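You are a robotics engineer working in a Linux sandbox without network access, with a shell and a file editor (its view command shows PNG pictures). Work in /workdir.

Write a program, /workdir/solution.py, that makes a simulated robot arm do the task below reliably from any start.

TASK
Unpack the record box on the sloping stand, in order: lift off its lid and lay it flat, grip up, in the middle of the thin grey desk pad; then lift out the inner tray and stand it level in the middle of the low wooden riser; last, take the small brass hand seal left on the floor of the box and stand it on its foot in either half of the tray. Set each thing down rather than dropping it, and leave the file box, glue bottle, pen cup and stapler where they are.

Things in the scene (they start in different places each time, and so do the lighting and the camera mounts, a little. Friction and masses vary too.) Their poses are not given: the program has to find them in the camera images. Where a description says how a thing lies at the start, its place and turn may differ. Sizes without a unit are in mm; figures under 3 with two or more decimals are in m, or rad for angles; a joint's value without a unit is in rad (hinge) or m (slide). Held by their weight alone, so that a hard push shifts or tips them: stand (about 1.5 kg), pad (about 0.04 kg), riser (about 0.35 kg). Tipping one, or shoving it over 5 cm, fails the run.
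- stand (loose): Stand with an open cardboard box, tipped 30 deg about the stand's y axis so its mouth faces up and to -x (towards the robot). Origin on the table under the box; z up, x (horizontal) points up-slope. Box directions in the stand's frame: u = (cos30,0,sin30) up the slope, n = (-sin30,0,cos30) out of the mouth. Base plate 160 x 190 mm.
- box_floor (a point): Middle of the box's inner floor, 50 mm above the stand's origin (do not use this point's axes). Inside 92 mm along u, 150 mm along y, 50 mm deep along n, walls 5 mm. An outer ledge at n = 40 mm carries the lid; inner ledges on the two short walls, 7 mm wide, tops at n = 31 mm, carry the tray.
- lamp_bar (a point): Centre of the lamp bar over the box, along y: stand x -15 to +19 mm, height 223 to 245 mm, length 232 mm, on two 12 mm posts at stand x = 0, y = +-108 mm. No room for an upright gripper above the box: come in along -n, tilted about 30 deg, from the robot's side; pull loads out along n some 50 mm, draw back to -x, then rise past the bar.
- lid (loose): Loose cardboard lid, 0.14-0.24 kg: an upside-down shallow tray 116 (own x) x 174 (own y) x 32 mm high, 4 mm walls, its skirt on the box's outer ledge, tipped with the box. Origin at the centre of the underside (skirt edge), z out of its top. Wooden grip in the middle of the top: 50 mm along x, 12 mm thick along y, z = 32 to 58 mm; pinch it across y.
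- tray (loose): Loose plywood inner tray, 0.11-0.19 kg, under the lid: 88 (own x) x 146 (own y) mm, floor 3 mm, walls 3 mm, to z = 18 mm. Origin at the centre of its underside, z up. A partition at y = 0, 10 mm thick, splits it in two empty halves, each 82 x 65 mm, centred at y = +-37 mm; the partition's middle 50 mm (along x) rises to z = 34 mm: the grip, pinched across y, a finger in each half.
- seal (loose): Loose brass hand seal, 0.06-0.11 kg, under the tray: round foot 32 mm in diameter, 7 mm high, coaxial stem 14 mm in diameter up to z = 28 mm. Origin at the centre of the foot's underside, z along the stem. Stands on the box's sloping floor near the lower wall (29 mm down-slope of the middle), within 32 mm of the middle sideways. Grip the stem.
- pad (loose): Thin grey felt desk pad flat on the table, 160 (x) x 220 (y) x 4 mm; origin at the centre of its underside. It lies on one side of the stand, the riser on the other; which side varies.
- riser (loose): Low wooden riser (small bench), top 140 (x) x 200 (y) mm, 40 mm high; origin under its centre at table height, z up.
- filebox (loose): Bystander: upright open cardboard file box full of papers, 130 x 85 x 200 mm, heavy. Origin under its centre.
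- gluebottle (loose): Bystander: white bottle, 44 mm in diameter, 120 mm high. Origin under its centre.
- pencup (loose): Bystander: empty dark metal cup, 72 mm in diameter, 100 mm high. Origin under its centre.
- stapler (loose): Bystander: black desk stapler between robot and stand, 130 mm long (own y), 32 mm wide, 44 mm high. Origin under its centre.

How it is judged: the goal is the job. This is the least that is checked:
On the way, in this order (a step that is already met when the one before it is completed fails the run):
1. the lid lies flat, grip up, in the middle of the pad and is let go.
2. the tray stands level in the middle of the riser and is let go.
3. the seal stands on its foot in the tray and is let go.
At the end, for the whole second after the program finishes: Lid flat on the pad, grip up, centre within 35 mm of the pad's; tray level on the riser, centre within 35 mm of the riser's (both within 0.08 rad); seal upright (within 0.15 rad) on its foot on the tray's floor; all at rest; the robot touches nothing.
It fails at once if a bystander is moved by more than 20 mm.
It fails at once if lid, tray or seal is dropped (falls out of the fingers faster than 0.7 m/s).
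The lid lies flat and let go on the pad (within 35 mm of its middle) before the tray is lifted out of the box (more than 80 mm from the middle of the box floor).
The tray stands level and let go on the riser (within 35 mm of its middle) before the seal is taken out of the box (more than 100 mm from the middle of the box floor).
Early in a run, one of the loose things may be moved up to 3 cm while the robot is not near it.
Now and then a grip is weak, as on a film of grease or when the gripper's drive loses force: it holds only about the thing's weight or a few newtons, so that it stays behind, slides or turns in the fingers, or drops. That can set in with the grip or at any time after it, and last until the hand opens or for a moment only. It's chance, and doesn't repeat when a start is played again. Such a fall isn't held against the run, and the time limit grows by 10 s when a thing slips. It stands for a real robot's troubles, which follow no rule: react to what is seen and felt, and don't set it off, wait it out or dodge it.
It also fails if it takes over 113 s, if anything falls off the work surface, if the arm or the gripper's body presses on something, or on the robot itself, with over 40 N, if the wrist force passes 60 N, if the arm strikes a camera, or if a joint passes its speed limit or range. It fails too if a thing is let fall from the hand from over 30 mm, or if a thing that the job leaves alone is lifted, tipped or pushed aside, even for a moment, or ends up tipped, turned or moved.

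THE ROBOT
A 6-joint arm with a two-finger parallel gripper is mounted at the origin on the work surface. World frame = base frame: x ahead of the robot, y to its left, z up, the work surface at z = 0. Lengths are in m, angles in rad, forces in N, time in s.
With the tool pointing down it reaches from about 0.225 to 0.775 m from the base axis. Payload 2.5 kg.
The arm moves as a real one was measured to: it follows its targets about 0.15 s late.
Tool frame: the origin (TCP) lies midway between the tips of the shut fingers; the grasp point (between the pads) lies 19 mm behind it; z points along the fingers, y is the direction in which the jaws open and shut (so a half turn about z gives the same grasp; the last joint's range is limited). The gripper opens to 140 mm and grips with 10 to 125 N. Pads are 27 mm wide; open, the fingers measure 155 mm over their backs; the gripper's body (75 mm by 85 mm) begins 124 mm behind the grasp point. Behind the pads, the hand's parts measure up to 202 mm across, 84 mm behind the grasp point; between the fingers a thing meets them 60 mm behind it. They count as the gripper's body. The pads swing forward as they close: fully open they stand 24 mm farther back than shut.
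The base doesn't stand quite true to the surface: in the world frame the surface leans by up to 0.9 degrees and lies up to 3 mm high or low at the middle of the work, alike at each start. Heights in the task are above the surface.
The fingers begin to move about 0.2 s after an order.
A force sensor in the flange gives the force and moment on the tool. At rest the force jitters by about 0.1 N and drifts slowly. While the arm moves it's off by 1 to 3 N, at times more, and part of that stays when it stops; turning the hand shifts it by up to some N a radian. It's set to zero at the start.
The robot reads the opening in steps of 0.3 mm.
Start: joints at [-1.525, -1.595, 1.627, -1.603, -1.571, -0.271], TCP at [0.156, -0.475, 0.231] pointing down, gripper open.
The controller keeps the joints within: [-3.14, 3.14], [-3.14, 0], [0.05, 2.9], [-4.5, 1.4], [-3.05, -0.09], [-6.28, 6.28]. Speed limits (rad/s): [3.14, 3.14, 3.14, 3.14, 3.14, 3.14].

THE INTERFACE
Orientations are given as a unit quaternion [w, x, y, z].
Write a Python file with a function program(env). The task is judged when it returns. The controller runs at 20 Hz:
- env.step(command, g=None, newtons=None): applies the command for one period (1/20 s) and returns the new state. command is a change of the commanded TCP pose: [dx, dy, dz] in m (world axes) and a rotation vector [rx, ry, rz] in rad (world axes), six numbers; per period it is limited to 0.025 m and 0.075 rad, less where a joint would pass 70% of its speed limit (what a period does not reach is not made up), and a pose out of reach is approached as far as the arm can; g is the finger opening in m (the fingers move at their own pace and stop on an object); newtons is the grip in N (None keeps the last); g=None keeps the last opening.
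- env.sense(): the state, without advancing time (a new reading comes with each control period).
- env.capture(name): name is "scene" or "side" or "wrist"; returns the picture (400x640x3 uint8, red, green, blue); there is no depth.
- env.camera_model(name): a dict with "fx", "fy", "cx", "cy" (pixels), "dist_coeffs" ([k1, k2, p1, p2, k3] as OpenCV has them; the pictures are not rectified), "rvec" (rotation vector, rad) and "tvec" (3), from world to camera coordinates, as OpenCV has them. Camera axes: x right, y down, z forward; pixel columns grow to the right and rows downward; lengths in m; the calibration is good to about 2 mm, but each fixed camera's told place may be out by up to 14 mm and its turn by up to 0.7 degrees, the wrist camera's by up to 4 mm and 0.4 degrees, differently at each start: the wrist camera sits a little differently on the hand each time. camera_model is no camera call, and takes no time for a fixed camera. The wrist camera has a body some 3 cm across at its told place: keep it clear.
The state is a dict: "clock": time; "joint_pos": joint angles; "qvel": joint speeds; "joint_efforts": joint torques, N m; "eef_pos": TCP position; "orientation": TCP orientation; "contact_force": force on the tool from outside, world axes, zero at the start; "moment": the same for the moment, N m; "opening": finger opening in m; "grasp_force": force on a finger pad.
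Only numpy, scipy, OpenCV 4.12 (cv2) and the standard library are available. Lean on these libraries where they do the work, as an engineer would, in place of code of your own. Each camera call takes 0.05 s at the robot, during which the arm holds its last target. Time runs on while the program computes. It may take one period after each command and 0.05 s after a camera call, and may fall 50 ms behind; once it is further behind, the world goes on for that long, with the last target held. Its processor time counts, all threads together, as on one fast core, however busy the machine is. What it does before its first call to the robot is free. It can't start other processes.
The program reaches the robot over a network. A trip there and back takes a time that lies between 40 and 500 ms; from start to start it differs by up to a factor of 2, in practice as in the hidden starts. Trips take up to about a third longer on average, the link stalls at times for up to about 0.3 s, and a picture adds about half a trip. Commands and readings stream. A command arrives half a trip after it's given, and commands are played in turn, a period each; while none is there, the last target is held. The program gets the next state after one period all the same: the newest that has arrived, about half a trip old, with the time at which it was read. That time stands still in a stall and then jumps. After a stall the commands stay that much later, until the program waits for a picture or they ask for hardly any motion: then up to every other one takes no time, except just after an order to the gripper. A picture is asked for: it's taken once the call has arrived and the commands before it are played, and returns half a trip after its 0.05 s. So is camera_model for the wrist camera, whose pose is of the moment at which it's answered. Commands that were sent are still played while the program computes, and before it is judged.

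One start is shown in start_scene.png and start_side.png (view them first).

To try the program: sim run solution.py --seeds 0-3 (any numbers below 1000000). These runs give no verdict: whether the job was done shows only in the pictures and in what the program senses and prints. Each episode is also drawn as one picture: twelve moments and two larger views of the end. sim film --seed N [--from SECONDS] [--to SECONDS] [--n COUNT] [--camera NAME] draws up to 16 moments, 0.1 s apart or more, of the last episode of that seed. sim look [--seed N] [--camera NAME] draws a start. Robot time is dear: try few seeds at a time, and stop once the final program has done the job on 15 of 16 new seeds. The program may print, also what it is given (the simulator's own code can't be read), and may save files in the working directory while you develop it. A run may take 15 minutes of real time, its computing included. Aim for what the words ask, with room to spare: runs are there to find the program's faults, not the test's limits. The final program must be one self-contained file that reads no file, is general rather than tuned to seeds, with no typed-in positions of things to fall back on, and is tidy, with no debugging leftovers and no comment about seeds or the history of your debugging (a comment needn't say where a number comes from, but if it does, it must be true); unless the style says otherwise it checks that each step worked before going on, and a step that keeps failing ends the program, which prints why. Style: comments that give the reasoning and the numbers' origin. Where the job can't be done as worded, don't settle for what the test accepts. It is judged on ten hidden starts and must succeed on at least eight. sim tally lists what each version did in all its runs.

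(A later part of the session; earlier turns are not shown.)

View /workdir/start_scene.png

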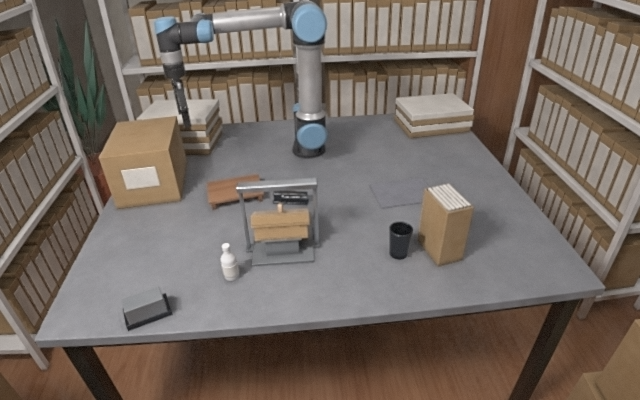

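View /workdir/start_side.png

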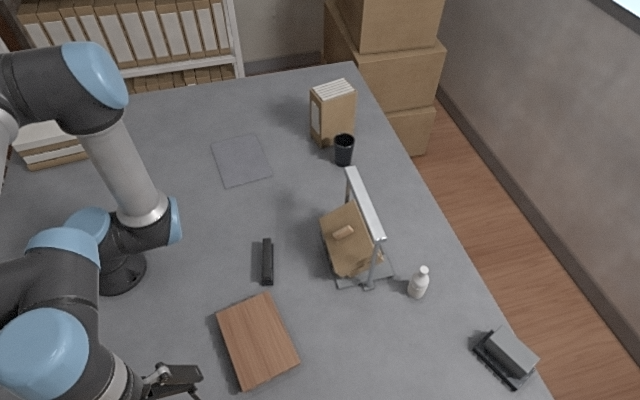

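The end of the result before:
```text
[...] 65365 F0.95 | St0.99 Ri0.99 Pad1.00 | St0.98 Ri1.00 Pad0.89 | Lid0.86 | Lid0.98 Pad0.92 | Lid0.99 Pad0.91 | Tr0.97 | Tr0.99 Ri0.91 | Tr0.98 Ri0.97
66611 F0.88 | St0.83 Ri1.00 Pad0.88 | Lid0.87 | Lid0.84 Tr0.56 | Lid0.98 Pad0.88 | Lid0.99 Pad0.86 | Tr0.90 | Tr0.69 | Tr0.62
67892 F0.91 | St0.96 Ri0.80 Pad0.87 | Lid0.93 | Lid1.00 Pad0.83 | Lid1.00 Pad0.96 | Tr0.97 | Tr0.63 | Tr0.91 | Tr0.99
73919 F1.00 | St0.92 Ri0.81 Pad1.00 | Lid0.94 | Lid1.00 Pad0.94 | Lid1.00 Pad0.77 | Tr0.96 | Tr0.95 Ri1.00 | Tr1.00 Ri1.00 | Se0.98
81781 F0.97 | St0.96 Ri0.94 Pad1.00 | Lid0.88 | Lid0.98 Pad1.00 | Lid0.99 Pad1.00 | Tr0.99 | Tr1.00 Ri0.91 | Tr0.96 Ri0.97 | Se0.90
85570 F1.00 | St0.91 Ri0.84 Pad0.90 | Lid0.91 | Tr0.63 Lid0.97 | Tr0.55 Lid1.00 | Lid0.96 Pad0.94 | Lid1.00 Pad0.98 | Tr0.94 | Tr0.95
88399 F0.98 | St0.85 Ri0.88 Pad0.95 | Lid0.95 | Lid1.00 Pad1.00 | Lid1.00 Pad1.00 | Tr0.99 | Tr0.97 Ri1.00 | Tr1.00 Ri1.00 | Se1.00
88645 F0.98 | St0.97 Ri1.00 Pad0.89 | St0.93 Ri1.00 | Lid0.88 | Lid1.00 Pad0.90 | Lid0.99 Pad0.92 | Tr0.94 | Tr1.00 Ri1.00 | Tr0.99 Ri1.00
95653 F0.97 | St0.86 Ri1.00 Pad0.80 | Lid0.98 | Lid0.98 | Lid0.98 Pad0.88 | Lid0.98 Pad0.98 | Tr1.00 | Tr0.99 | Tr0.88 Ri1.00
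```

```bash
cd /workdir && ls && wc -l solution.py && sed -n 1,520p solution.py
```

```bash
cd /workdir && sed -n 520,1100p solution.py
```

```text
dev
m1.png
m2.png
m3.png
pics
solution.py
start_scene.png
start_side.png
1023 solution.py
"""Unpack the record box: lid onto the pad, tray onto the riser, seal into the tray.

Everything is found with the wrist camera, by fitting the edges of each thing's known shape.
Each thing goes through one loop: look, grip, carry, set down by touch, look again. A thing that
slipped out of the fingers, or lies badly, is found where it came to rest and goes round again.

Poses are 4x4 matrices in the frame of the work surface. The hand's frame is the tool frame turned
over, so that it matches the frame of a thing held upright: z runs back up the hand, the jaws move
along y, and the camera is on the +x side.
"""
from dataclasses import dataclass
from functools import cached_property
from typing import NamedTuple

import cv2
import numpy as np
from numpy.linalg import inv, norm
from scipy.optimize import least_squares
from scipy.spatial.transform import Rotation

MM = 1e-3


class Failure(Exception):
    """The job cannot go on; the message says why."""


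class Slip(Exception):
    """The fingers have no hold, or too weak a hold, on the thing."""


# ------------------------------------------------------------------------------------------ poses

def pose(p=(0, 0, 0), rotvec=(0, 0, 0)):
    T = np.eye(4)
    T[:3, :3] = cv2.Rodrigues(np.array(rotvec, float))[0]
    T[:3, 3] = p
    return T


def shift(x=0.0, y=0.0, z=0.0):
    return pose((x, y, z))


def turn(x=0.0, y=0.0, z=0.0):
    return pose(rotvec=(x, y, z))


def apply(T, points):
    return np.asarray(points) @ T[:3, :3].T + T[:3, 3]


def heading(T):
    """Turn about the vertical, read from the y axis, which stays level on the slope too."""
    return np.arctan2(-T[0, 1], T[1, 1])


def lean(T):
    return np.arccos(np.clip(T[2, 2], -1, 1))


def level(T, z):
    """The upright pose at height z with the place and heading of T."""
    return shift(T[0, 3], T[1, 3], z) @ turn(z=heading(T))


def apart(A, B):
    """Distance in plan."""
    return norm(A[:2, 3] - B[:2, 3])


def to_vector(T):
    return np.r_[T[:3, 3], Rotation.from_matrix(T[:3, :3]).as_euler("ZYX")]


def from_vector(v):
    return pose(v[:3], Rotation.from_euler("ZYX", v[3:]).as_rotvec())


# The work surface in the base frame. It is alike at each start, and was measured by touching down
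# on the pad and the riser in seven places.
SURFACE = pose((0, 0, 0.0089), (-0.005, 0.014, 0))


# ----------------------------------------------------------------------------------------- shapes
# Sizes are in mm here, and come from the task unless a comment says otherwise.

def line(a, b, step=6):
    """Rows of (point, direction) along an edge, without its ends, where edges mix."""
    a, b = np.array(a, float), np.array(b, float)
    length = norm(b - a)
    count = max(2, round(length / step))
    t = (np.arange(count)[:, None] + 1) / (count + 1)
    return np.hstack([(a + t * (b - a)) * MM, np.tile((b - a) / length, (count, 1))])


def rectangle(dx, dy, z, x=0, step=6):
    c = [(x + i * dx / 2, j * dy / 2, z) for i, j in ((-1, -1), (1, -1), (1, 1), (-1, 1))]
    return np.vstack([line(c[k - 1], c[k], step) for k in range(4)])


def circle(diameter, z, count):
    a = np.linspace(0, 2 * np.pi, count, endpoint=False)
    c, s, r = np.cos(a), np.sin(a), diameter / 2 * MM
    return np.column_stack([r * c, r * s, np.full(count, z * MM), -s, c, np.zeros(count)])


def block(dx, dy, z0, z1, x=0, y=0):
    """A solid box, as its pose and half sizes."""
    return shift(x * MM, y * MM, (z0 + z1) / 2 * MM), np.array([dx, dy, z1 - z0]) / 2 * MM


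def corners(dx, dy, z0, z1):
    return np.array([(i * dx / 2, j * dy / 2, z) for i in (-1, 1) for j in (-1, 1) for z in (z0, z1)]) * MM


def patch(dx, dy, z):
    """A few points spread over a face, at which its colour is tested."""
    return np.array([(i * dx / 3, j * dy / 3, z) for i in (-1, 0, 1) for j in (-1, 1)]) * MM


class Shape:
    """What a camera sees of a thing: edges, solids that hide edges, and a warm or grey face.
    The gain weighs the L, a and b channels so that a slope of 1 per pixel is a faint edge."""

    def __init__(self, edges, solids=(), face=(), warm=True, gain=(1, 1, 1)):
        self.edges, self.solids = np.vstack(edges), list(solids)
        self.face, self.warm, self.gain = np.reshape(face, (-1, 3)), warm, gain

    def at(self, T):
        edges = np.hstack([apply(T, self.edges[:, :3]), self.edges[:, 3:] @ T[:3, :3].T])
        return Shape([edges], [(T @ S, half) for S, half in self.solids], apply(T, self.face), self.warm, self.gain)

    def __add__(self, other):
        return Shape([self.edges, other.edges], self.solids + other.solids,
                     np.vstack([self.face, other.face]), self.warm, self.gain)


@dataclass(frozen=True, eq=False)
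class Thing:
    """One of the three things to move (m). The fingertips stop 3 to 4 mm short of the face below
    its grip, so that as much of the grip as possible is between the pads."""
    name: str
    shape: Shape
    hull: np.ndarray     # corners of its main body
    seat: np.ndarray     # its pose in the box at the start
    grasp: np.ndarray    # the hand's pose on it
    thickness: float     # of the grip
    pull: float          # along the box's axis, to clear the rim


BOX_IN_STAND = shift(z=0.050) @ turn(y=-np.radians(30))     # axes u, y, n, at the middle of the floor

LID = Thing("lid",
            Shape([rectangle(116, 174, 32), rectangle(50, 12, 58, step=4)],
                  [block(116, 174, 0, 32), block(50, 12, 32, 58)], patch(116, 174, 32)),
            corners(116, 174, 0, 32), shift(z=0.040), shift(z=0.035), 0.012, 0.050)
# The tray's low gain keeps the grain of wood and cardboard from passing for its many edges.
TRAY = Thing("tray",
             Shape([rectangle(88, 146, 18), rectangle(82, 140, 18), rectangle(50, 10, 34, step=3)]
                   + [line((s * 25, y, 18), (s * 41, y, 18), 3) for s in (-1, 1) for y in (-5, 5)],
                   [block(50, 10, 0, 34)], patch(88, 146, 18), gain=(0.6, 0.9, 0.9)),
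             corners(88, 146, 0, 18), shift(z=0.031), shift(z=0.007), 0.010, 0.050)
# The seal's rims are chamfered, and show about 1 mm small. Its foot all but touches the box's
# lower wall: gripping 2 mm up-slope keeps the pads 5 mm off that.
SEAL = Thing("seal",
             Shape([circle(31, 7, 28), circle(12.8, 28, 14)], [block(11, 11, 7, 28)], patch(24, 24, 7),
                   gain=(1, 1.5, 1.5)),
             corners(32, 32, 0, 7), shift(x=-0.029), shift(0.002, 0, 0.010), 0.014, 0.070)
# Foot and stem for drawing its silhouette, slim by the chamfer and the half pixel that drawing adds.
SEAL_PARTS = [np.vstack([circle(d, z, 24)[:, :3] for z in ends]) for d, ends in ((30, (1, 6)), (13, (6, 27)))]
# Toppled, it rests on the upper rims of foot and stem, the stem pointing atan(9/21) downward.
TOPPLED = shift(z=0.0175) @ turn(y=np.pi / 2 + np.arctan(9 / 21))

# The pad often differs from the table in tint alone. The riser goes by colour too, or its shadow
# passes for its edge; its top measures 1 % small in the pictures.
PAD = Shape([rectangle(160, 220, 4)], face=patch(160, 220, 4), warm=False, gain=(0.65, 2.8, 2.8))
RISER = Shape([rectangle(138, 198, 40)], face=patch(140, 200, 40), gain=(0.15, 0.45, 0.45))
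LAMP = Shape([rectangle(34, 232, 245, x=2, step=12)],
             [block(34, 232, 223, 245, x=2), block(12, 12, 0, 223, y=108), block(12, 12, 0, 223, y=-108)])
LID_ON_STAND = LID.shape.at(BOX_IN_STAND @ LID.seat)
PAD_TOP, RISER_TOP, TRAY_FLOOR = shift(z=0.004), shift(z=0.040), shift(z=0.003)

# Points on the stand that the hand has to stay clear of: the bar, its posts, and the box's rim.
STAND_POINTS = np.vstack([rectangle(34, 232, z, x=2)[:, :3] for z in (223, 245)]
                         + [line((0, y, 0), (0, y, 223))[:, :3] for y in (-108, 108)]
                         + [apply(BOX_IN_STAND, rectangle(102, 160, 50)[:, :3])])


def tip_setback(opening):
    """How far the fingertips stand behind the TCP: they swing on an arc, to 24 mm when fully open."""
    return 0.024 * (opening / 0.140) ** 2.5


def finger_tips(opening):
    """The ends of the two pads, 27 mm wide and, by the pictures, 7 mm thick. Drawn 2 mm farther
    back, they make the camera's depth agree with the depth at which the fingers touched the lid."""
    y, z = opening / 2 / MM, tip_setback(opening) / MM + 2
    edges = []
    for s in (-1, 1):
        face, back = (13.5, s * y, z), (13.5, s * (y + 7), z)
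        edges += [line(face, (-13.5, s * y, z), 2), line(face, back, 1), line(back, np.add(back, (0, 0, 25)), 3)]
    return Shape(edges, [block(27, 7, z, z + 65, y=s * (y + 3.5)) for s in (-1, 1)])


def finger_hulls(opening):
    """Point sets whose outlines cover the fingers in the wrist picture; sized against the pictures."""
    y, z = opening / 2 / MM, tip_setback(opening) / MM
    pads = [(14, y, z), (14, y + 8, z), (14, y, z + 65), (14, y + 8, z + 65)]
    knuckles = [(19, y + 2, z + 52), (19, y + 18, z + 52), (19, 5, 140), (19, 25, 140)]
    links = [(10, y + 4, z + 54), (10, y + 32, z + 54), (14, 20, 140), (14, y / 2 + 56, 140)]
    return [np.array([(i * a, s * b, c) for a, b, c in part for i in (-1, 1)]) * MM
            for part in (pads, knuckles, links) for s in (-1, 1)]


# The hand at its working opening, roughly: pads, knuckles, linkage, body, and camera with bracket.
HAND_SOLIDS = [block(27, 56, 0, 50), block(40, 116, 50, 75), block(40, 140, 75, 143), block(85, 85, 143, 350),
               block(100, 40, 205, 245, x=50, y=-20)]


# ----------------------------------------------------------------------------------------- vision

class Lens:
    """Takes the distortion out of the pictures, onto a canvas a little larger than they are."""
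    BORDER = 20

    def __init__(self, model):
        K = np.array([[model["fx"], 0, model["cx"]], [0, model["fy"], model["cy"]], [0, 0, 1]])
        self.K = K + np.array([[0, 0, self.BORDER], [0, 0, self.BORDER], [0, 0, 0]])
        size = (640 + 2 * self.BORDER, 400 + 2 * self.BORDER)
        self.maps = cv2.initUndistortRectifyMap(K, np.array(model["dist_coeffs"]), None, self.K, size, cv2.CV_32FC1)
        x, y = self.maps
        self.valid = ((x > 2) & (x < 637) & (y > 2) & (y < 397)).astype(np.uint8)

    def straighten(self, picture):
        return cv2.remap(picture, *self.maps, cv2.INTER_CUBIC, borderMode=cv2.BORDER_REPLICATE)


class Fit(NamedTuple):
    pose: np.ndarray
    support: float       # share of the edge points in sight that lie on an edge of the picture
    seen: float          # share of the edge points that are in sight

    @property
    def merit(self):
        return self.support * min(1.0, self.seen / 0.7) ** 0.25

    def holds(self, seen=0.4):
        """In trials right fits mostly scored 0.8 to 1, and wrong ones 0.3 to 0.65."""
        return self.support >= 0.68 and self.seen >= seen


NOTHING = Fit(np.eye(4), 0.0, 0.0)

# How far a fit may stray from its start (x, y, z in m; turns about them in rad).
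FLAT = (0.01, 0.01, 0, 0, 0, 0.1)
FREE = (0.02, 0.02, 0.02, 0.3, 0.3, 0.2)
PINCHED = (0.005, 0.001, 0.005, 0.01, 0.2, 0.01)     # flat pads let it slide, and turn about y only


class View:
    """One wrist picture, with the pose of the camera that took it."""
    DIRECTIONS = 8
    UNSEEN = 0.3         # edge score where nothing can be seen: more than bare table, less than an edge

    def __init__(self, lens, picture, camera):
        self.camera = camera
        self.P = lens.K @ inv(camera)[:3]
        self.lab = cv2.cvtColor(lens.straighten(picture).astype(np.float32) / 255, cv2.COLOR_RGB2Lab)
        self.free = lens.valid.copy()

    def project(self, points):
        h = points @ self.P[:, :3].T + self.P[:, 3]
        return h[:, :2] / np.maximum(h[:, 2:], MM)

    def cover(self, points):
        """Leave the outline of these points out of all later measurements."""
        hull = cv2.convexHull(self.project(points).round().astype(np.int32))
        cv2.fillConvexPoly(self.free, hull, 0)
        cv2.polylines(self.free, [hull], True, 0, 5)

    def unhidden(self, shape):
        """Which edge points the shape's own solids do not hide (ray against box, by slabs)."""
        clear = np.ones(len(shape.edges), bool)
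        for T, half in shape.solids:
            points, eye = apply(inv(T), shape.edges[:, :3]), apply(inv(T), self.camera[:3, 3])
            inner = half - 0.3 * MM      # so that a solid does not hide the edges that lie on it
            t = (np.array([-inner, inner])[:, None] - points) / (eye - points + 1e-12)
            enter, leave = t.min(0).max(1), t.max(0).min(1)
            clear &= (enter > leave) | (leave < 0)
        return clear

    def outline(self, shape):
        """The edge points in the picture, and the unit normals to their edges."""
        uv = self.project(shape.edges[:, :3])
        d = self.project(shape.edges[:, :3] + MM * shape.edges[:, 3:]) - uv
        d /= norm(d, axis=1, keepdims=True) + 1e-12
        return uv, np.column_stack([-d[:, 1], d[:, 0]])

    @cached_property
    def warmth(self):
        """1 on cardboard, wood and brass, 0 on grey; chroma over lightness holds in shadow too."""
        L, a, b = cv2.split(cv2.GaussianBlur(self.lab, (0, 0), 1.5))
        return np.clip((np.hypot(a, b) * (b > 0) / (L + 16) - 0.10) / 0.08, 0, 1)

    @cached_property
    def gradients(self):
        """Per direction, the squared slope of each channel across it, averaged over 9 px along it."""
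        smooth = cv2.GaussianBlur(self.lab, (0, 0), 0.8)
        gx, gy = (cv2.Sobel(smooth, -1, *d, scale=1 / 8) for d in ((1, 0), (0, 1)))
        squares = []
        for a in np.arange(self.DIRECTIONS) * np.pi / self.DIRECTIONS:
            c, s = np.cos(a), np.sin(a)
            along = np.zeros((9, 9), np.float32)
            cv2.line(along, (round(4 + 4 * s), round(4 - 4 * c)), (round(4 - 4 * s), round(4 + 4 * c)), 1)
            g = cv2.filter2D(cv2.addWeighted(gx, c, gy, s, 0), -1, along / along.sum())
            squares.append(g * g)
        return squares

    def edge_maps(self, gain):
        """Per direction, how clearly an edge runs that way, from 0 to 1. The score saturates, so
        that the pad's faint outline counts about as much as the stapler's strong one."""
        energy = [cv2.transform(g, np.square([gain], dtype=float)) for g in self.gradients]
        crosswise = np.roll(energy, self.DIRECTIONS // 2, axis=0)
        maps = [cv2.dilate(e / (e + 2 * x + 0.5), np.ones((3, 3))) for e, x in zip(energy, crosswise)]
        return [np.where(self.free, m, np.float32(self.UNSEEN)) for m in maps]

    def search(self, shape, plane, half, step, angles=(0,), count=3):
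        """Try the shape all over a grid in the plane, at each angle about the plane's z axis, and
        return the best few poses. Over the grid, one point of the shape maps into the picture by
        a homography, so one warp reads its score at all places at once."""
        xs, ys = (np.arange(-round(h / step), round(h / step) + 1) * step for h in half)
        first, basis = plane[:3, :2] @ (xs[0], ys[0]), self.P[:, :3] @ plane[:3, :2] * step
        maps = self.edge_maps(shape.gain)
        colour = np.where(self.free, self.warmth if shape.warm else 1 - self.warmth, np.float32(0.6))

        def read(image, point):
            H = np.column_stack([basis, self.P @ np.append(point + first, 1)])
            return cv2.warpPerspective(image, H, (len(xs), len(ys)), borderValue=self.UNSEEN,
                                       flags=cv2.INTER_NEAREST | cv2.WARP_INVERSE_MAP)

        peaks = []
        for angle in angles:
            placed = shape.at(plane @ turn(z=angle))
            normal = self.outline(placed)[1]
            bins = np.round(np.arctan2(normal[:, 1], normal[:, 0]) / np.pi * self.DIRECTIONS).astype(int)
            used = np.flatnonzero(self.unhidden(placed))
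            used = used[::max(1, len(used) // 32)]
            score = np.mean([read(maps[bins[i] % self.DIRECTIONS], placed.edges[i, :3]) for i in used], 0)
            score *= 0.5 + 0.5 * np.mean([read(colour, p) for p in placed.face], 0)
            for _ in range(count):
                _, value, _, (i, j) = cv2.minMaxLoc(score)
                peaks.append((value, i, j, angle))
                cv2.circle(score, (i, j), 4, 0, -1)
        best = []
        for _, i, j, angle in sorted(peaks, reverse=True):
            if len(best) < count and all(np.hypot(i - b[0], j - b[1]) > 4 for b in best):
                best.append((i, j, angle))
        return [plane @ shift(xs[i], ys[j]) @ turn(z=angle) for i, j, angle in best]

    def find_edges(self, uv, normal, reach, gain):
        """Along each normal: the offset (px) of the nearest strong edge within reach, and its slope."""
        steps = np.arange(-reach - 1, reach + 1.1, 0.5)
        grid = uv[:, None] + steps[None, :, None] * normal[:, None]
        tangent = (normal[:, ::-1] * (1, -1))[:, None]
        profile = np.mean([cv2.remap(self.lab, np.float32(grid + k * tangent), None, cv2.INTER_LINEAR)
                           for k in range(-2, 3)], 0)
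        slope = norm((profile[:, 3:] - profile[:, :-3]) * gain, axis=2) / 1.5
        where = (steps[3:] + steps[:-3])[1:-1] / 2
        lo, mid, hi = slope[:, :-2], slope[:, 1:-1], slope[:, 2:]
        peak = mid * ((mid >= lo) & (mid >= hi))
        offset = where + 0.25 * np.clip((hi - lo) / np.maximum(2 * mid - lo - hi, 1e-6), -1, 1)
        best = np.arange(len(uv)), np.argmax(peak / (1 + (where / reach) ** 2), axis=1)
        return offset[best], peak[best]

    def refine(self, shape, start, freedom, reaches=(5, 3, 2)):
        """Pull the shape's edges onto the picture's, matching afresh with an ever shorter reach."""
        def moved(x):
            return start @ pose(*np.split(x * freedom, 2))

        def misses(x):
            return (self.project(apply(moved(x), points)) * normal).sum(1) - goal

        def cost(x):
            # A Cauchy loss on the edges alone, so that shadows cannot drag the fit; x is the prior.
            r = misses(x) / (0.25 * reach)
            return np.r_[slope / (slope + 1.5) * np.sign(r) * np.sqrt(np.log1p(r * r)), x]

        x = np.zeros(6)
        for reach in reaches:
            placed = shape.at(moved(x))
            uv, normal = self.outline(placed)
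            seen = self.unhidden(placed) & (cv2.remap(self.free, np.float32(uv[None]), None, cv2.INTER_NEAREST)[0] > 0)
            if seen.sum() < 10:
                return NOTHING
            points, uv, normal = shape.edges[seen, :3], uv[seen], normal[seen]
            offset, slope = self.find_edges(uv, normal, reach, shape.gain)
            goal = (uv * normal).sum(1) + offset
            x = least_squares(cost, x, method="lm", ftol=1e-4, xtol=1e-3, max_nfev=120).x
        return Fit(moved(x), float(np.mean((np.abs(misses(x)) < 1.2) & (slope > 1.0))), float(seen.mean()))

    def locate(self, shape, guess, half, angle=0.1):
        """The best fit in the guess's own plane, within half (m, along x and y) and angle of it."""
        angles = np.linspace(-angle, angle, 1 + 2 * round(angle / 0.05))
        starts = self.search(shape, guess, half, 0.0015, angles)
        return best_of(self.refine(shape, T, FLAT, (3, 2, 2)) for T in starts)

    def on_plane(self, uv, plane):
        """The point of the plane that shows at a pixel, in the plane's own frame."""
        x, y, w = np.linalg.solve((self.P @ plane)[:, [0, 1, 3]], np.append(uv, 1))
        return np.array([x / w, y / w, 0])

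    def brass_patches(self):
        """Masks of the seal-sized patches that are yellower than their surroundings, cut at half
        the difference. In the pictures brass stood out from cardboard and wood by 0.1 or more on
        this measure, which shadows hardly change."""
        L, a, b = cv2.split(cv2.GaussianBlur(self.lab, (0, 0), 1.2))
        yellow = (b - 0.6 * a) / (L + 16) * self.free
        around = cv2.morphologyEx(cv2.blur(yellow, (5, 5)), cv2.MORPH_OPEN, np.ones((45, 45)))
        peak = cv2.dilate(cv2.blur(yellow, (7, 7)), np.ones((25, 25)))
        mask = (yellow > (peak + around) / 2) & (peak - around > 0.065)
        outlines = cv2.findContours(np.uint8(mask), cv2.RETR_EXTERNAL, cv2.CHAIN_APPROX_SIMPLE)[0]
        masks = [cv2.drawContours(np.zeros_like(self.free), [c], 0, 1, -1)
                 for c in outlines if 120 < cv2.contourArea(c) < 1600]

        def isolated(mask):      # unlike a corner of a carton, it stands out on all sides
            ring = cv2.dilate(mask, np.ones((11, 11))) > cv2.dilate(mask, np.ones((5, 5)))
            return np.median(yellow[mask > 0]) > np.percentile(yellow[ring], 90) + 0.045

        return list(filter(isolated, masks))

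    def match_seal(self, mask, plane, rest):
        """Slide the seal, resting on the plane as given, under the mask. The fit's support is the
        overlap of the two silhouettes over their union."""
        def silhouette(place):
            image = np.zeros_like(mask)
            for part in SEAL_PARTS:
                uv = self.project(apply(plane @ shift(*place) @ rest, part))
                cv2.fillConvexPoly(image, cv2.convexHull(np.int32(uv * 16)), 1, shift=4)
            return image

        place = aim = self.on_plane(centroid(mask), plane)
        place = place + aim - self.on_plane(centroid(silhouette(place)), plane)
        image = silhouette(place)
        overlap = cv2.countNonZero(image & mask) / cv2.countNonZero(image | mask)
        return Fit(plane @ shift(*place) @ rest, overlap, 1.0)


def centroid(mask):
    m = cv2.moments(mask, True)
    return np.array([m["m10"], m["m01"]]) / max(m["m00"], 1)


def best_of(fits):
    return max(fits, key=lambda fit: fit.merit, default=NOTHING)


# ------------------------------------------------------------------------------------------ robot

# Speeds (m/s): empty in the open, with a load, near things, and between the box's walls.
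FAST, CARRY, NEAR, SLOW = 0.33, 0.25, 0.15, 0.08
TURN_RATE = 0.8      # rad/s; faster, and the joints near the controller's cut-off when the stand is close
OPEN = 0.036         # 11 mm each side of the seal's stem, yet the fingers fit a half of the tray
OPEN_FOOT = 0.043    # round the seal's foot, 4 mm short of the tray half's walls
GRIP = 25            # N: ten times the weight of the heaviest lid


class Robot:
    """The arm, hand and wrist camera. It keeps the commanded pose, since commands are changes of it."""
    PERIOD = 0.05

    def __init__(self, env):
        self.env = env
        self.state = env.sense()
        self.target = self.hand
        self.opening = None
        self.gripped = None      # thickness of what is in the fingers
        self.slack = 0           # for how many readings the grip's force has been low
        model = env.camera_model("wrist")
        self.lens = Lens(model)
        self.mount = inv(SURFACE @ self.hand) @ inv(pose(model["tvec"], model["rvec"]))

    @property
    def hand(self):
        tool = Rotation.from_quat(self.state["orientation"], scalar_first=True)
        return inv(SURFACE) @ pose(self.state["eef_pos"], tool.as_rotvec()) @ turn(x=np.pi)

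    @property
    def force(self):
        return np.array(self.state["contact_force"])

    def step(self, target=None):
        target = self.target if target is None else target
        old, new = SURFACE @ self.target, SURFACE @ target
        rotation = Rotation.from_matrix(new[:3, :3] @ old[:3, :3].T).as_rotvec()
        self.state = self.env.step(np.r_[new[:3, 3] - old[:3, 3], rotation], g=self.opening, newtons=GRIP)
        self.target = target
        self.slack = self.slack + 1 if self.state["grasp_force"] < GRIP / 2 else 0
        # A firm grip reads 2 mm under the thing's thickness; without the thing, the jaws run shut.
        if self.gripped and self.state["opening"] < self.gripped / 2:
            self.gripped = None
            raise Slip

    def wait(self, done, seconds):
        """Hold still until done() is true. Readings come late, so waiting for them beats timing."""
        for _ in range(round(seconds / self.PERIOD)):
            if done():
                return True
            self.step()
        return done()

    def arrived(self):
        miss = np.abs(to_vector(inv(self.target) @ self.hand))
        return miss[:3].max() < 1.2 * MM and miss[3:].max() < 0.004

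    def stream(self, legs, watch=None):
        """Run through (pose, speed) legs, calling watch() after each step. A 0.45 s window rounds
        the corners, starts and stops."""
        points, times = [to_vector(self.target)], [0.0]
        for T, speed in legs:
```

```text
        for T, speed in legs:
            points.append(to_vector(T))
            d = points[-1] - points[-2]
            times.append(times[-1] + max(norm(d[:3]) / speed, norm(d[3:]) / TURN_RATE, 1e-3))
        window = np.hanning(11)[1:-1]
        ticks = np.arange(2 - len(window), times[-1] / self.PERIOD + len(window)) * self.PERIOD
        path = [np.convolve(np.interp(ticks, times, c), window / window.sum(), "valid") for c in np.transpose(points)]
        calm = self.force
        for v in np.transpose(path):
            self.step(from_vector(v))
            # Turning the hand shifts the force reading by up to about 12 N, hence the wide limit.
            if norm(self.force - calm) > 25:
                self.step(self.hand)
                raise Failure("the hand ran into something")
            if watch:
                watch()

    def move(self, *legs, watch=None):
        for _ in range(3):
            self.stream(legs, watch)
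            if self.wait(self.arrived, 1.5):
                return
            # The controller does not make up what a joint's speed limit cut off.
            self.target, legs = self.hand, [(legs[-1][0], SLOW)]
        raise Failure(f"the arm does not reach {self.target[:3, 3].round(3)}")

    def feel(self, direction, distance):
        """Creep along direction for at most distance; say whether something stopped the hand.

        Contact is stiff, 10 to 15 N/mm as measured, and news of it is late. So the command never
        leads the last position read by over 1.5 mm, which bounds the force whatever the delay."""
        calm, start, direction = self.force, self.target, np.array(direction, float)
        sent = done = 0.0
        for _ in range(round(20 / self.PERIOD)):
            sent = min(distance, sent + np.clip(done + 1.5 * MM - sent, 0, 0.5 * MM))
            self.step(shift(*direction * sent) @ start)
            done = (self.hand[:3, 3] - start[:3, 3]) @ direction
            if (calm - self.force) @ direction > 5:      # moving alone shifts it by up to 3 N
                self.step(shift(*direction * done) @ start)
                return True
            if done > distance - 0.5 * MM:
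                return False
        raise Failure("the arm does not follow its commands")

    def grip(self, thickness):
        self.opening = 0.0
        if not self.wait(lambda: self.state["opening"] < thickness + 2 * MM, 2.0):
            raise Slip      # shut on something else
        self.gripped = thickness
        if not self.wait(lambda: not self.slack, 0.5):
            raise Slip

    def release(self, opening=OPEN):
        self.gripped, self.opening = None, opening
        if not self.wait(lambda: self.state["opening"] > opening - 3 * MM, 2.5):
            raise Failure("the hand does not open")

    def look(self):
        picture = self.env.capture("wrist")
        self.state = self.env.sense()
        self.target = self.hand      # at rest and touching nothing: the moment to undo any drift
        view = View(self.lens, picture, self.hand @ self.mount)
        for points in finger_hulls(self.state["opening"]):
            view.cover(apply(self.hand, points))
        return view

    def calibrate(self):
        """The camera sits up to 4 mm off its told place: correct that from where the wide-open
        fingertips appear. Tilt looks like shift on so short a mark, so it is left alone."""
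        view = View(self.lens, self.env.capture("wrist"), self.mount)
        fit = view.refine(finger_tips(self.state["opening"]), np.eye(4),
                          (0.003, 0.003, 0.003, 0, 0, 0.005), (8, 4, 2, 2))
        good = fit.support > 0.85 and norm(fit.pose[:3, 3]) < 9 * MM
        if good:
            self.mount = inv(fit.pose) @ self.mount
        return good


def reachable(hand, back=0.0):
    """Whether the arm can hold the hand there, drawn back that far, without cramping near its base.

    The start pose fits a UR5e's sizes: the shoulder 163 mm up, the wrist 344 mm behind the TCP and
    133 mm beside the arm's plane, and the forearm's end another 100 mm in. That end has to stay
    170 mm from the shoulder: in a trial the folded arm met itself at about 140 mm."""
    wrist = apply(SURFACE @ hand, (0, 0, 0.344 + back))
    if norm(wrist[:2]) < 0.18:
        return False
    arm = turn(z=np.arctan2(wrist[1], wrist[0]) - np.arcsin(0.133 / norm(wrist[:2])))[:3, :3]
    outward = np.cross(arm[:, 1], hand[:3, 2])
    x, _, z = (wrist - 0.100 * outward / norm(outward)) @ arm
    return np.hypot(x, z - 0.163) > 0.170


# -------------------------------------------------------------------------------------------- job

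HIGH = 0.280         # the empty fingertips travel 35 mm above the lamp bar, the tallest thing
LOW = 0.130          # loads travel with their underside just above the glue bottle, to fall less far
HOVER = 0.050        # above the support, with room for a load that has slid or turned in the fingers
FRONT, SIDE = -0.125, 0.235      # in the stand's frame: the lid's corner (105 mm out) clears a post
CENTRED = 0.015      # a thing farther than this from its goal is set down again (35 mm is the limit)
ASTRAY = (0.04, 0.04)     # how far to search round a known place: a 30 mm move plus the survey's error
TRIES = 5

# Camera stations over the reach in front of the robot: near half, far half, then the two flanks.
STATIONS = [shift(0.38, 0, 0.48), shift(0.43, 0, 0.42) @ turn(y=-0.44),
            shift(0.42, 0.22, 0.42) @ turn(z=0.4), shift(0.42, -0.22, 0.42) @ turn(z=-0.4)]
HALF_TURN = np.radians(np.arange(-90, 90, 5))


class Job:
    def __init__(self, env):
        self.robot = Robot(env)
        self.stand = self.pad = self.riser = None
        self.placed = {}         # poses of the things that are in place

    def say(self, text):
        print(f"{self.robot.state['clock']:5.1f} s  {text}")

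    def run(self):
        self.calibrate()
        self.survey()
        for thing in (LID, TRAY, SEAL):
            self.deliver(thing)
        if apart(self.placed[TRAY], self.riser) > 2 * CENTRED:
            raise Failure("the tray was pushed off the middle of the riser as the seal went in")

    @property
    def box(self):
        return self.stand @ BOX_IN_STAND

    # Getting about

    def travel(self, goal):
        """Take the empty hand to a pose in the open, over the top of everything unless it is near."""
        start, legs = self.robot.target, []
        if apart(start, goal) > 0.07:
            legs = [(shift(z=HIGH - T[2, 3]) @ T, FAST) for T in (start, goal) if T[2, 3] < HIGH]
        self.robot.move(*legs, (goal, CARRY if goal[2, 3] < HIGH else FAST))

    def clearance(self, hand):
        """The least gap from the stand and the riser's edge, as the hand comes in along its axis."""
        points = np.vstack([apply(self.stand, STAND_POINTS), apply(self.riser, RISER.edges[:, :3])])
        return min((np.abs(apply(inv(hand @ shift(z=back) @ T), points)) - half).max(1).min()
                   for T, half in HAND_SOLIDS for back in (0, 0.04, 0.08, 0.12))

    def easiest(self, hands):
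        """Of hand poses that would all do, the one with room (20 mm is plenty) and the least turn."""
        hands = [H for H in hands if abs(heading(H)) < 2.0]
        return max(hands, key=lambda H: min(self.clearance(H), 0.020) - 0.002 * abs(heading(H)))

    def first_fit(self, hands):
        """The first of these hand poses that the arm can come in to with 4 mm to spare."""
        for hand in hands:
            if reachable(hand) and reachable(hand, 0.06) and self.clearance(hand) > 4 * MM:
                return hand
        raise Failure(f"there is no room for the hand at {hands[0][:3, 3].round(3)}")

    def route(self, start, goal):
        """Places at carrying height that lead from start to goal round the front of the stand."""
        a, b = (apply(inv(self.stand), T[:3, 3]) for T in (start, goal))
        same_side = a[1] * b[1] > 0 and min(abs(a[1]), abs(b[1])) > 0.19
        gates = [self.stand @ shift(FRONT, np.clip(y, -SIDE, SIDE))
                 for x, y, _ in (a, b) if x > FRONT and not same_side]
        under_bar = a[0] > FRONT and abs(a[1]) < 0.1      # then draw back before coming upright
        return [level(T, LOW) for T in ([] if under_bar else [start]) + gates + [goal]]

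    # Seeing

    def calibrate(self):
        """Calibrate the wrist camera on the way to the first station, or, if clutter behind the
        fingertips spoils that, at one station after another."""
        robot = self.robot
        legs = [(shift(z=0.10) @ robot.target, FAST)]
        for station in STATIONS:
            done = robot.calibrate()
            if done:
                robot.opening = OPEN
            robot.move(*legs, (station, FAST))
            legs = []
            if done:
                return
        raise Failure("the fingertips cannot be made out, so the wrist camera cannot be calibrated")

    def survey(self):
        """Find the stand, the riser and the pad, from as many stations as it takes. One of them may
        be moved meanwhile, so each picture is fitted alone, and each is measured again before use."""
        shapes = {"stand": LID_ON_STAND + LAMP, "riser": RISER, "pad": PAD}
        found = {name: [] for name in shapes}
        for station in STATIONS:
            if apart(self.robot.target, station) > MM:
                self.robot.move((station, FAST))
            view = self.robot.look()
            for name, shape in shapes.items():
                angles = HALF_TURN[np.abs(HALF_TURN) < 0.9] if name == "stand" else HALF_TURN
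                starts = view.search(shape, shift(0.52), (0.27, 0.55), 0.006, angles, 4)
                fits = [view.refine(shape, T, FLAT) for T in starts]
                fresh = [fit.pose for fit in fits if fit.merit > 0.78]
                found[name] = fits + [old for old in found[name] if all(apart(old.pose, T) > 0.05 for T in fresh)]
            # The lid can pass for the riser, and the base plate for the pad: leave the stand out.
            stand = best_of(found["stand"])
            riser, pad = (best_of(fit for fit in found[name] if apart(fit.pose, stand.pose) > 0.15)
                          for name in ("riser", "pad"))
            if stand.holds(0.65) and min(riser.merit, pad.merit) > 0.78:
                break
        for name, fit in zip(shapes, (stand, riser, pad)):
            if not fit.holds():
                raise Failure(f"the {name} is not to be seen")
            self.say(f"{name} at {fit.pose[:2, 3].round(3)}, turned {heading(fit.pose):.2f}")
        self.stand, self.riser, self.pad = stand.pose, riser.pose, pad.pose

    def look_into_box(self):
        """From here the camera looks square into the box, between the lamp bar and the fingertips."""
        stations = [self.box @ shift(-0.060, 0, 0.135) @ turn(y=a) for a in np.radians(range(0, 13, 3))]
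        self.travel(next(filter(reachable, stations), stations[-1]))
        return self.robot.look()

    def find_stand(self):
        """Place the stand from close by, by its lid, and return the lid's fit."""
        for _ in range(3):
            fit = self.look_into_box().locate(LID_ON_STAND, self.stand, ASTRAY, 0.15)
            if not fit.holds():
                raise Failure("the lid is not to be seen on the box")
            moved, self.stand = apart(self.stand, fit.pose), fit.pose
            if moved < 0.010:
                return fit._replace(pose=self.box @ LID.seat)
        raise Failure("the stand will not hold still")

    def find_seated(self, thing, view):
        """The thing in its seat in the box; the seal may stand anywhere along the lower wall."""
        half, angle = ((0.012, 0.062), 0) if thing is SEAL else ((0.008, 0.008), 0.05)
        return view.locate(thing.shape, self.box @ thing.seat, half, angle)

    def find_support(self, thing, view, at):
        """Measure the pad or riser again from what shows of it round the thing, which is at `at`."""
        view.cover(apply(at, thing.hull))
        shape, guess = (PAD, self.pad) if thing is LID else (RISER, self.riser)
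        fit = view.locate(shape, guess, ASTRAY, 0.15)
        if fit.holds(0.25) and thing is LID:
            self.pad = fit.pose
        elif fit.holds(0.25):
            self.riser = fit.pose

    def find_in_hand(self, thing, view):
        """The thing's pose in the hand's frame, or None. It may have slid or turned between the pads."""
        hand = self.robot.hand
        fit = view.refine(thing.shape, hand @ inv(thing.grasp), PINCHED)
        if fit.support < 0.85:
            # Search the plane of the pads, over the length and height of the grip.
            pads = hand @ shift(z=-0.008) @ turn(x=np.pi / 2)
            within = turn(x=-np.pi / 2) @ inv(thing.grasp)
            starts = view.search(thing.shape.at(within), pads, (0.024, 0.016), 0.002, np.radians(range(-48, 49, 4)), 5)
            fit = best_of([fit] + [view.refine(thing.shape, T @ within, PINCHED) for T in starts])
        return inv(hand) @ fit.pose if fit.holds(0.25) else None

    def find_seal(self, view):
        """The seal, upright or toppled, on whichever face shows behind it."""
        faces = [(self.box, (0.046, 0.075)), (self.placed[TRAY] @ TRAY_FLOOR, (0.044, 0.073)),
                 (self.riser @ RISER_TOP, (0.070, 0.100)), (self.pad @ PAD_TOP, (0.080, 0.110)),
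                 (np.eye(4), (np.inf, np.inf))]
        fits = []
        for mask in view.brass_patches():
            plane = next(F for F, half in faces if (np.abs(view.on_plane(centroid(mask), F)[:2]) < half).all())
            upright = view.match_seal(mask, plane, np.eye(4))
            # From behind, a toppled seal is round too; only an upright one shows both its circles.
            rims = view.refine(SEAL.shape, upright.pose, FLAT, (3, 2, 2))
            fits.append(upright._replace(support=(upright.support + rims.support) / 2))
            fits += [view.match_seal(mask, plane, turn(z=a) @ TOPPLED) for a in np.radians(range(-175, 180, 10))]
        return best_of(fits)

    def find_askew(self, thing, view, near):
        """The lid or tray anywhere round `near`: flat, or leaning on something or on the box."""
        planes = [level(near, 0.0), level(near, 0.03)]
        if apart(near, self.stand) < 0.2:
            planes.append(self.box @ shift(z=0.05))
        starts = [T for plane in planes for T in view.search(thing.shape, plane, (0.16, 0.16), 0.004, HALF_TURN, 2)]
        fits = []
        for tip in ((0, 0), (0.4, 0), (-0.4, 0), (0, 0.4), (0, -0.4)):
            tries = [view.refine(thing.shape, T @ turn(*tip), FREE, (12, 8, 5, 3, 2)) for T in starts]
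            fits += [fit for fit in tries if self.possible(thing, fit.pose)]
            if best_of(fits).merit > 0.9:
                break
        return best_of(fit for fit in fits if fit.support > 0.78)      # six freedoms fit clutter more easily

    def possible(self, thing, T):
        """The riser and the box have much the outline of the lid or tray at another distance; a fit
        to them puts the thing under the surface, deep in the box or in mid-air."""
        lowest = apply(T, thing.hull)[:, 2].min()
        u, y, n = apply(inv(self.box), T[:3, 3])
        if abs(u) < 0.07 and abs(y) < 0.09:
            return -0.015 < n - thing.seat[2, 3] < 0.035
        return -0.008 < lowest < 0.052 and lean(T) < 1.2

    def find_fallen(self, thing, near):
        """Where a thing that left the hand about `near` has come to rest."""
        def find(view, spot):
            if thing is SEAL:
                return self.find_seal(view)
            # Lid and tray have like outlines and grips: hide the one that is known to be in its place.
            if thing is TRAY:
                view.cover(apply(self.placed[LID], LID.hull))
            elif view.locate(TRAY.shape, self.box @ TRAY.seat, (0.008, 0.008), 0).support > 0.85:
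                view.cover(apply(self.box, corners(116, 174, 40, 50)))
            return self.find_askew(thing, view, spot)

        def look_down(spot, height):
            stations = [self.station_over(shift(*spot[:3, 3]), z) for z in (height, HIGH)]
            self.travel(stations[0] if self.clearance(stations[0]) > 0.015 else stations[1])
            return find(self.robot.look(), spot)

        if apart(near, self.stand) < 0.15:
            view = self.look_into_box()
            fit = self.find_seated(thing, view) if thing is not SEAL else NOTHING
            if fit.support < 0.85:
                fit = find(view, near)
            if fit.holds() and apart(fit.pose, self.stand) < 0.08:
                return fit.pose
        for dx, dy in ((0, 0), (-0.12, 0), (0, 0.15), (0, -0.15)):
            spot = shift(near[0, 3] + dx, near[1, 3] + dy)
            fit = look_down(spot, HIGH)
            if fit.holds():      # too far off and too slanted to grip by: look again from close above
                fit = look_down(fit.pose, 0.21)
            if fit.holds():
                return fit.pose
        raise Failure(f"the {thing.name} fell, and is nowhere to be seen in a pose that can be gripped")

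    @staticmethod
    def station_over(T, height):
        """A hand pose from which T shows above the fingertips, and no nearer the base than 0.27 m."""
        H = level(T, height) @ shift(-0.05)
        H[:2, 3] *= max(1.0, 0.27 / norm(H[:2, 3]))
        return H

    # Handling

    def goal(self, thing):
        """Where the thing belongs: of the ways round, or tray halves, the one easiest on the hand."""
        if thing is SEAL:
            # The half towards the stand comes first: what stands beyond the other is not known.
            places = sorted((self.placed[TRAY] @ TRAY_FLOOR @ shift(y=y) for y in (-0.037, 0.037)),
                            key=lambda T: apart(T, self.stand))
        else:
            places = [self.pad @ PAD_TOP if thing is LID else self.riser @ RISER_TOP]
        return self.easiest([T @ turn(z=a) @ thing.grasp for T in places for a in (0, np.pi)]) @ inv(thing.grasp)

    def close_in(self, hand, thickness, doubt):
        """Come in along the hand's axis, feeling the way for the last `doubt`, and grip."""
        robot, above = self.robot, hand @ shift(z=0.06)
        if apart(robot.target, above) > 0.09 or norm(to_vector(inv(robot.target) @ hand)[3:]) > 0.3:
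            self.travel(hand @ shift(z=0.12) if reachable(hand, 0.12) else above)
        robot.move((above, NEAR), (hand @ shift(z=doubt), SLOW))
        if robot.feel(-hand[:3, 2], doubt):
            robot.move((robot.target @ shift(z=0.002), SLOW))
        robot.grip(thickness)

    def pick(self, thing, at, doubt):
        """Grip the thing, which is at `at` give or take `doubt` in height."""
        if thing is not SEAL:
            turns = [0, np.pi]
        else:      # round, but in the box the jaws have to move along the lower wall
            turns = [0] if lean(at) > 0.3 else np.radians(range(-90, 91, 30))
        square = self.easiest([at @ turn(z=a) @ thing.grasp for a in turns])
        # Square to the thing if possible; else at a slant that clears the lamp bar or keeps the
        # wrist off the base's axis, and higher up by the dip of the pads' corner.
        slants = np.radians(sorted(range(-35, 36, 5), key=abs))
        hands = [square @ shift(z=0.0135 * abs(np.sin(a))) @ turn(y=a) for a in slants]
        self.close_in(self.first_fit(hands), thing.thickness, doubt)

    def carry(self, thing, at):
        """Pull the thing out along its own z axis and take it round to just above its goal. Lid and
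        tray stop 20 mm short, still over the support, so that its far corners show beyond them."""
        robot, start, axis = self.robot, self.robot.target, at[:3, 2]

        def watch():
            # A fall onto the box's rim can turn a thing over. So if the grip goes slack while the
            # thing is still straight above where it lay, put it back and take hold anew.
            way = robot.target[:3, 3] - start[:3, 3]
            if robot.slack >= 3 and norm(np.cross(way, axis)) < 1 * MM and way @ axis < thing.pull:
                robot.wait(robot.arrived, 1.5)
                robot.feel(-axis, way @ axis)
                raise Slip

        out = shift(*axis * thing.pull) @ start
        hover = self.goal(thing) @ shift(0 if thing is SEAL else -0.020, 0, HOVER)
        legs = [(T @ thing.grasp, CARRY) for T in self.route(out, hover)]
        robot.move((out, SLOW), *legs, (hover @ thing.grasp, NEAR), watch=watch)

    def set_down(self, thing):
        """Lower the thing onto its goal until it is felt to touch, and let go."""
        robot = self.robot
        held, doubt = inv(thing.grasp), 0.005
        if thing is SEAL:
            # The fingers hide it. It may have slid by most of the 18 mm of stem between the pads;
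            # if it has turned, its wide foot rights it.
            doubt = 0.018
        else:
            view = robot.look()
            seen = self.find_in_hand(thing, view)
            if seen is None:
                doubt = 0.040
            else:
                held = seen
            self.find_support(thing, view, robot.hand @ held)
        # The hand leans to bring the thing level, but by 15 deg at most away from the robot, which
        # keeps the camera above the file box; the thing then lands on an edge and settles.
        goal = self.goal(thing)
        hand = goal @ turn(y=min(0, np.radians(15) + to_vector(held)[4])) @ inv(held)
        hand[2, 3] += goal[2, 3] - apply(hand @ held, thing.hull)[:, 2].min()
        robot.move((shift(z=doubt + 0.015) @ hand, NEAR), (shift(z=doubt) @ hand, SLOW))
        self.touch_down(thing, doubt)
        robot.release()

    def touch_down(self, thing, gap):
        """Feel down for a support that is expected `gap` below the thing."""
        expected = self.robot.target[2, 3] - gap
        if not self.robot.feel((0, 0, -1), gap + 0.012):
            raise Failure(f"nothing is felt under the {thing.name} where it should stand")
        self.say(f"{thing.name} touches {(self.robot.hand[2, 3] - expected) / MM:+.1f} mm from the expected height")

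    def turn_seal(self, at):
        """Take a toppled seal, pinched by the rim of its foot, one stage towards standing.

        Its stem points 113 deg from the vertical, more than the hand can turn so near the table.
        But its weight lies low (8.6 mm up, over a 16 mm radius), so it settles on its foot from
        anything under 62 deg: the hand leans 25 deg over the stem, and sets it down at 45 deg. The
        hand may lean only where it is known to have room, so the seal is first lifted straight up
        and laid in the tray with its stem towards the robot."""
        if lean(at @ inv(TOPPLED)) > 0.05:
            raise Failure("the seal lies toppled in the box, where the hand cannot turn it")
        robot, goal, foot = self.robot, self.goal(SEAL), at @ shift(z=0.0035)
        in_tray = apart(at, self.placed[TRAY]) < 0.07
        if in_tray and np.cos(heading(at) - heading(goal)) < -0.7:
            ways = [(np.radians(a), 0) for a in (25, 15)]
            on_rim = shift(0.016) @ turn(y=np.pi / 4) @ shift(-0.016)
            ends = [goal @ turn(z=a) @ on_rim for a in (0, np.pi)]
        else:
            ways = [(0, np.pi), (0, 0)]
            ends = [goal @ turn(z=np.pi) @ shift(-0.010) @ TOPPLED]
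        # The offset keeps the pads' corners 2 mm or more off the ground at either end of the turn.
        hand = self.first_fit([level(foot, foot[2, 3]) @ turn(y=slant) @ shift(0.004, 0, -0.0055) @ turn(z=side)
                               for slant, side in ways])
        final = self.first_fit([end @ inv(at) @ hand for end in ends])
        robot.opening = OPEN_FOOT
        self.travel(level(hand, HIGH))      # large turns about the vertical are made upright and high
        self.close_in(hand, 0.032, 0.022 if in_tray else 0.006)      # a finger may meet the partition
        robot.move((hand @ shift(z=0.06), NEAR), (level(hand, HIGH), CARRY), (level(final, HIGH), CARRY),
                   (shift(z=0.05) @ final, CARRY), (shift(z=0.006) @ final, SLOW))
        self.touch_down(SEAL, 0.006)
        robot.release(OPEN_FOOT)

    def check(self, thing):
        """Look for the thing at and round its goal, and measure its support once more."""
        goal = self.goal(thing)
        self.travel(self.station_over(goal, goal[2, 3] + (0.12 if thing is SEAL else 0.19)))
        view = self.robot.look()
        if thing is SEAL:
            tray = view.locate(TRAY.shape, self.placed[TRAY], ASTRAY)
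            if tray.holds():
                self.placed[TRAY] = tray.pose
            return self.find_seal(view)
        fit = view.locate(thing.shape, goal, ASTRAY, 0.2)
        if fit.holds():
            self.find_support(thing, view, fit.pose)
        return fit

    def deliver(self, thing):
        """Move the thing to its goal and see that it is there; if not, start over from where it is."""
        robot = self.robot
        fit = self.find_stand() if thing is LID else self.find_seated(thing, self.look_into_box())
        at = fit.pose if fit.holds() else self.find_fallen(thing, self.box)
        doubt = 0.004
        for _ in range(TRIES):
            try:
                if thing is SEAL and lean(at) > 1.0:
                    self.turn_seal(at)
                else:
                    self.pick(thing, at, doubt)
                    self.carry(thing, at)
                    self.set_down(thing)
                near = robot.hand
            except Slip:
                near = robot.hand
                self.say(f"the grip on the {thing.name} has failed")
                robot.release()
            robot.stream([(robot.target @ shift(z=0.06), NEAR)])
            robot.opening = OPEN
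            fit = self.check(thing) if apart(near, self.goal(thing)) < 0.05 else NOTHING
            goal = self.goal(thing)
            at = fit.pose if fit.holds() and apart(fit.pose, goal) < 0.06 else self.find_fallen(thing, near)
            if apart(at, goal) < CENTRED and lean(at) < 0.05 and abs(at[2, 3] - goal[2, 3]) < 0.005:
                self.say(f"{thing.name} is in place, {apart(at, goal) / MM:.0f} mm from the middle")
                self.placed[thing] = at
                return
            self.say(f"{thing.name} lies at {at[:3, 3].round(3)}, leaning {lean(at):.2f}")
            doubt = 0.008      # its height is less sure than in its seat
        raise Failure(f"the {thing.name} is still not in place after {TRIES} tries")


def program(env):
    job = Job(env)
    try:
        job.run()
        job.say("done")
    except Failure as failure:
        job.say(f"stopped: {failure}")
```

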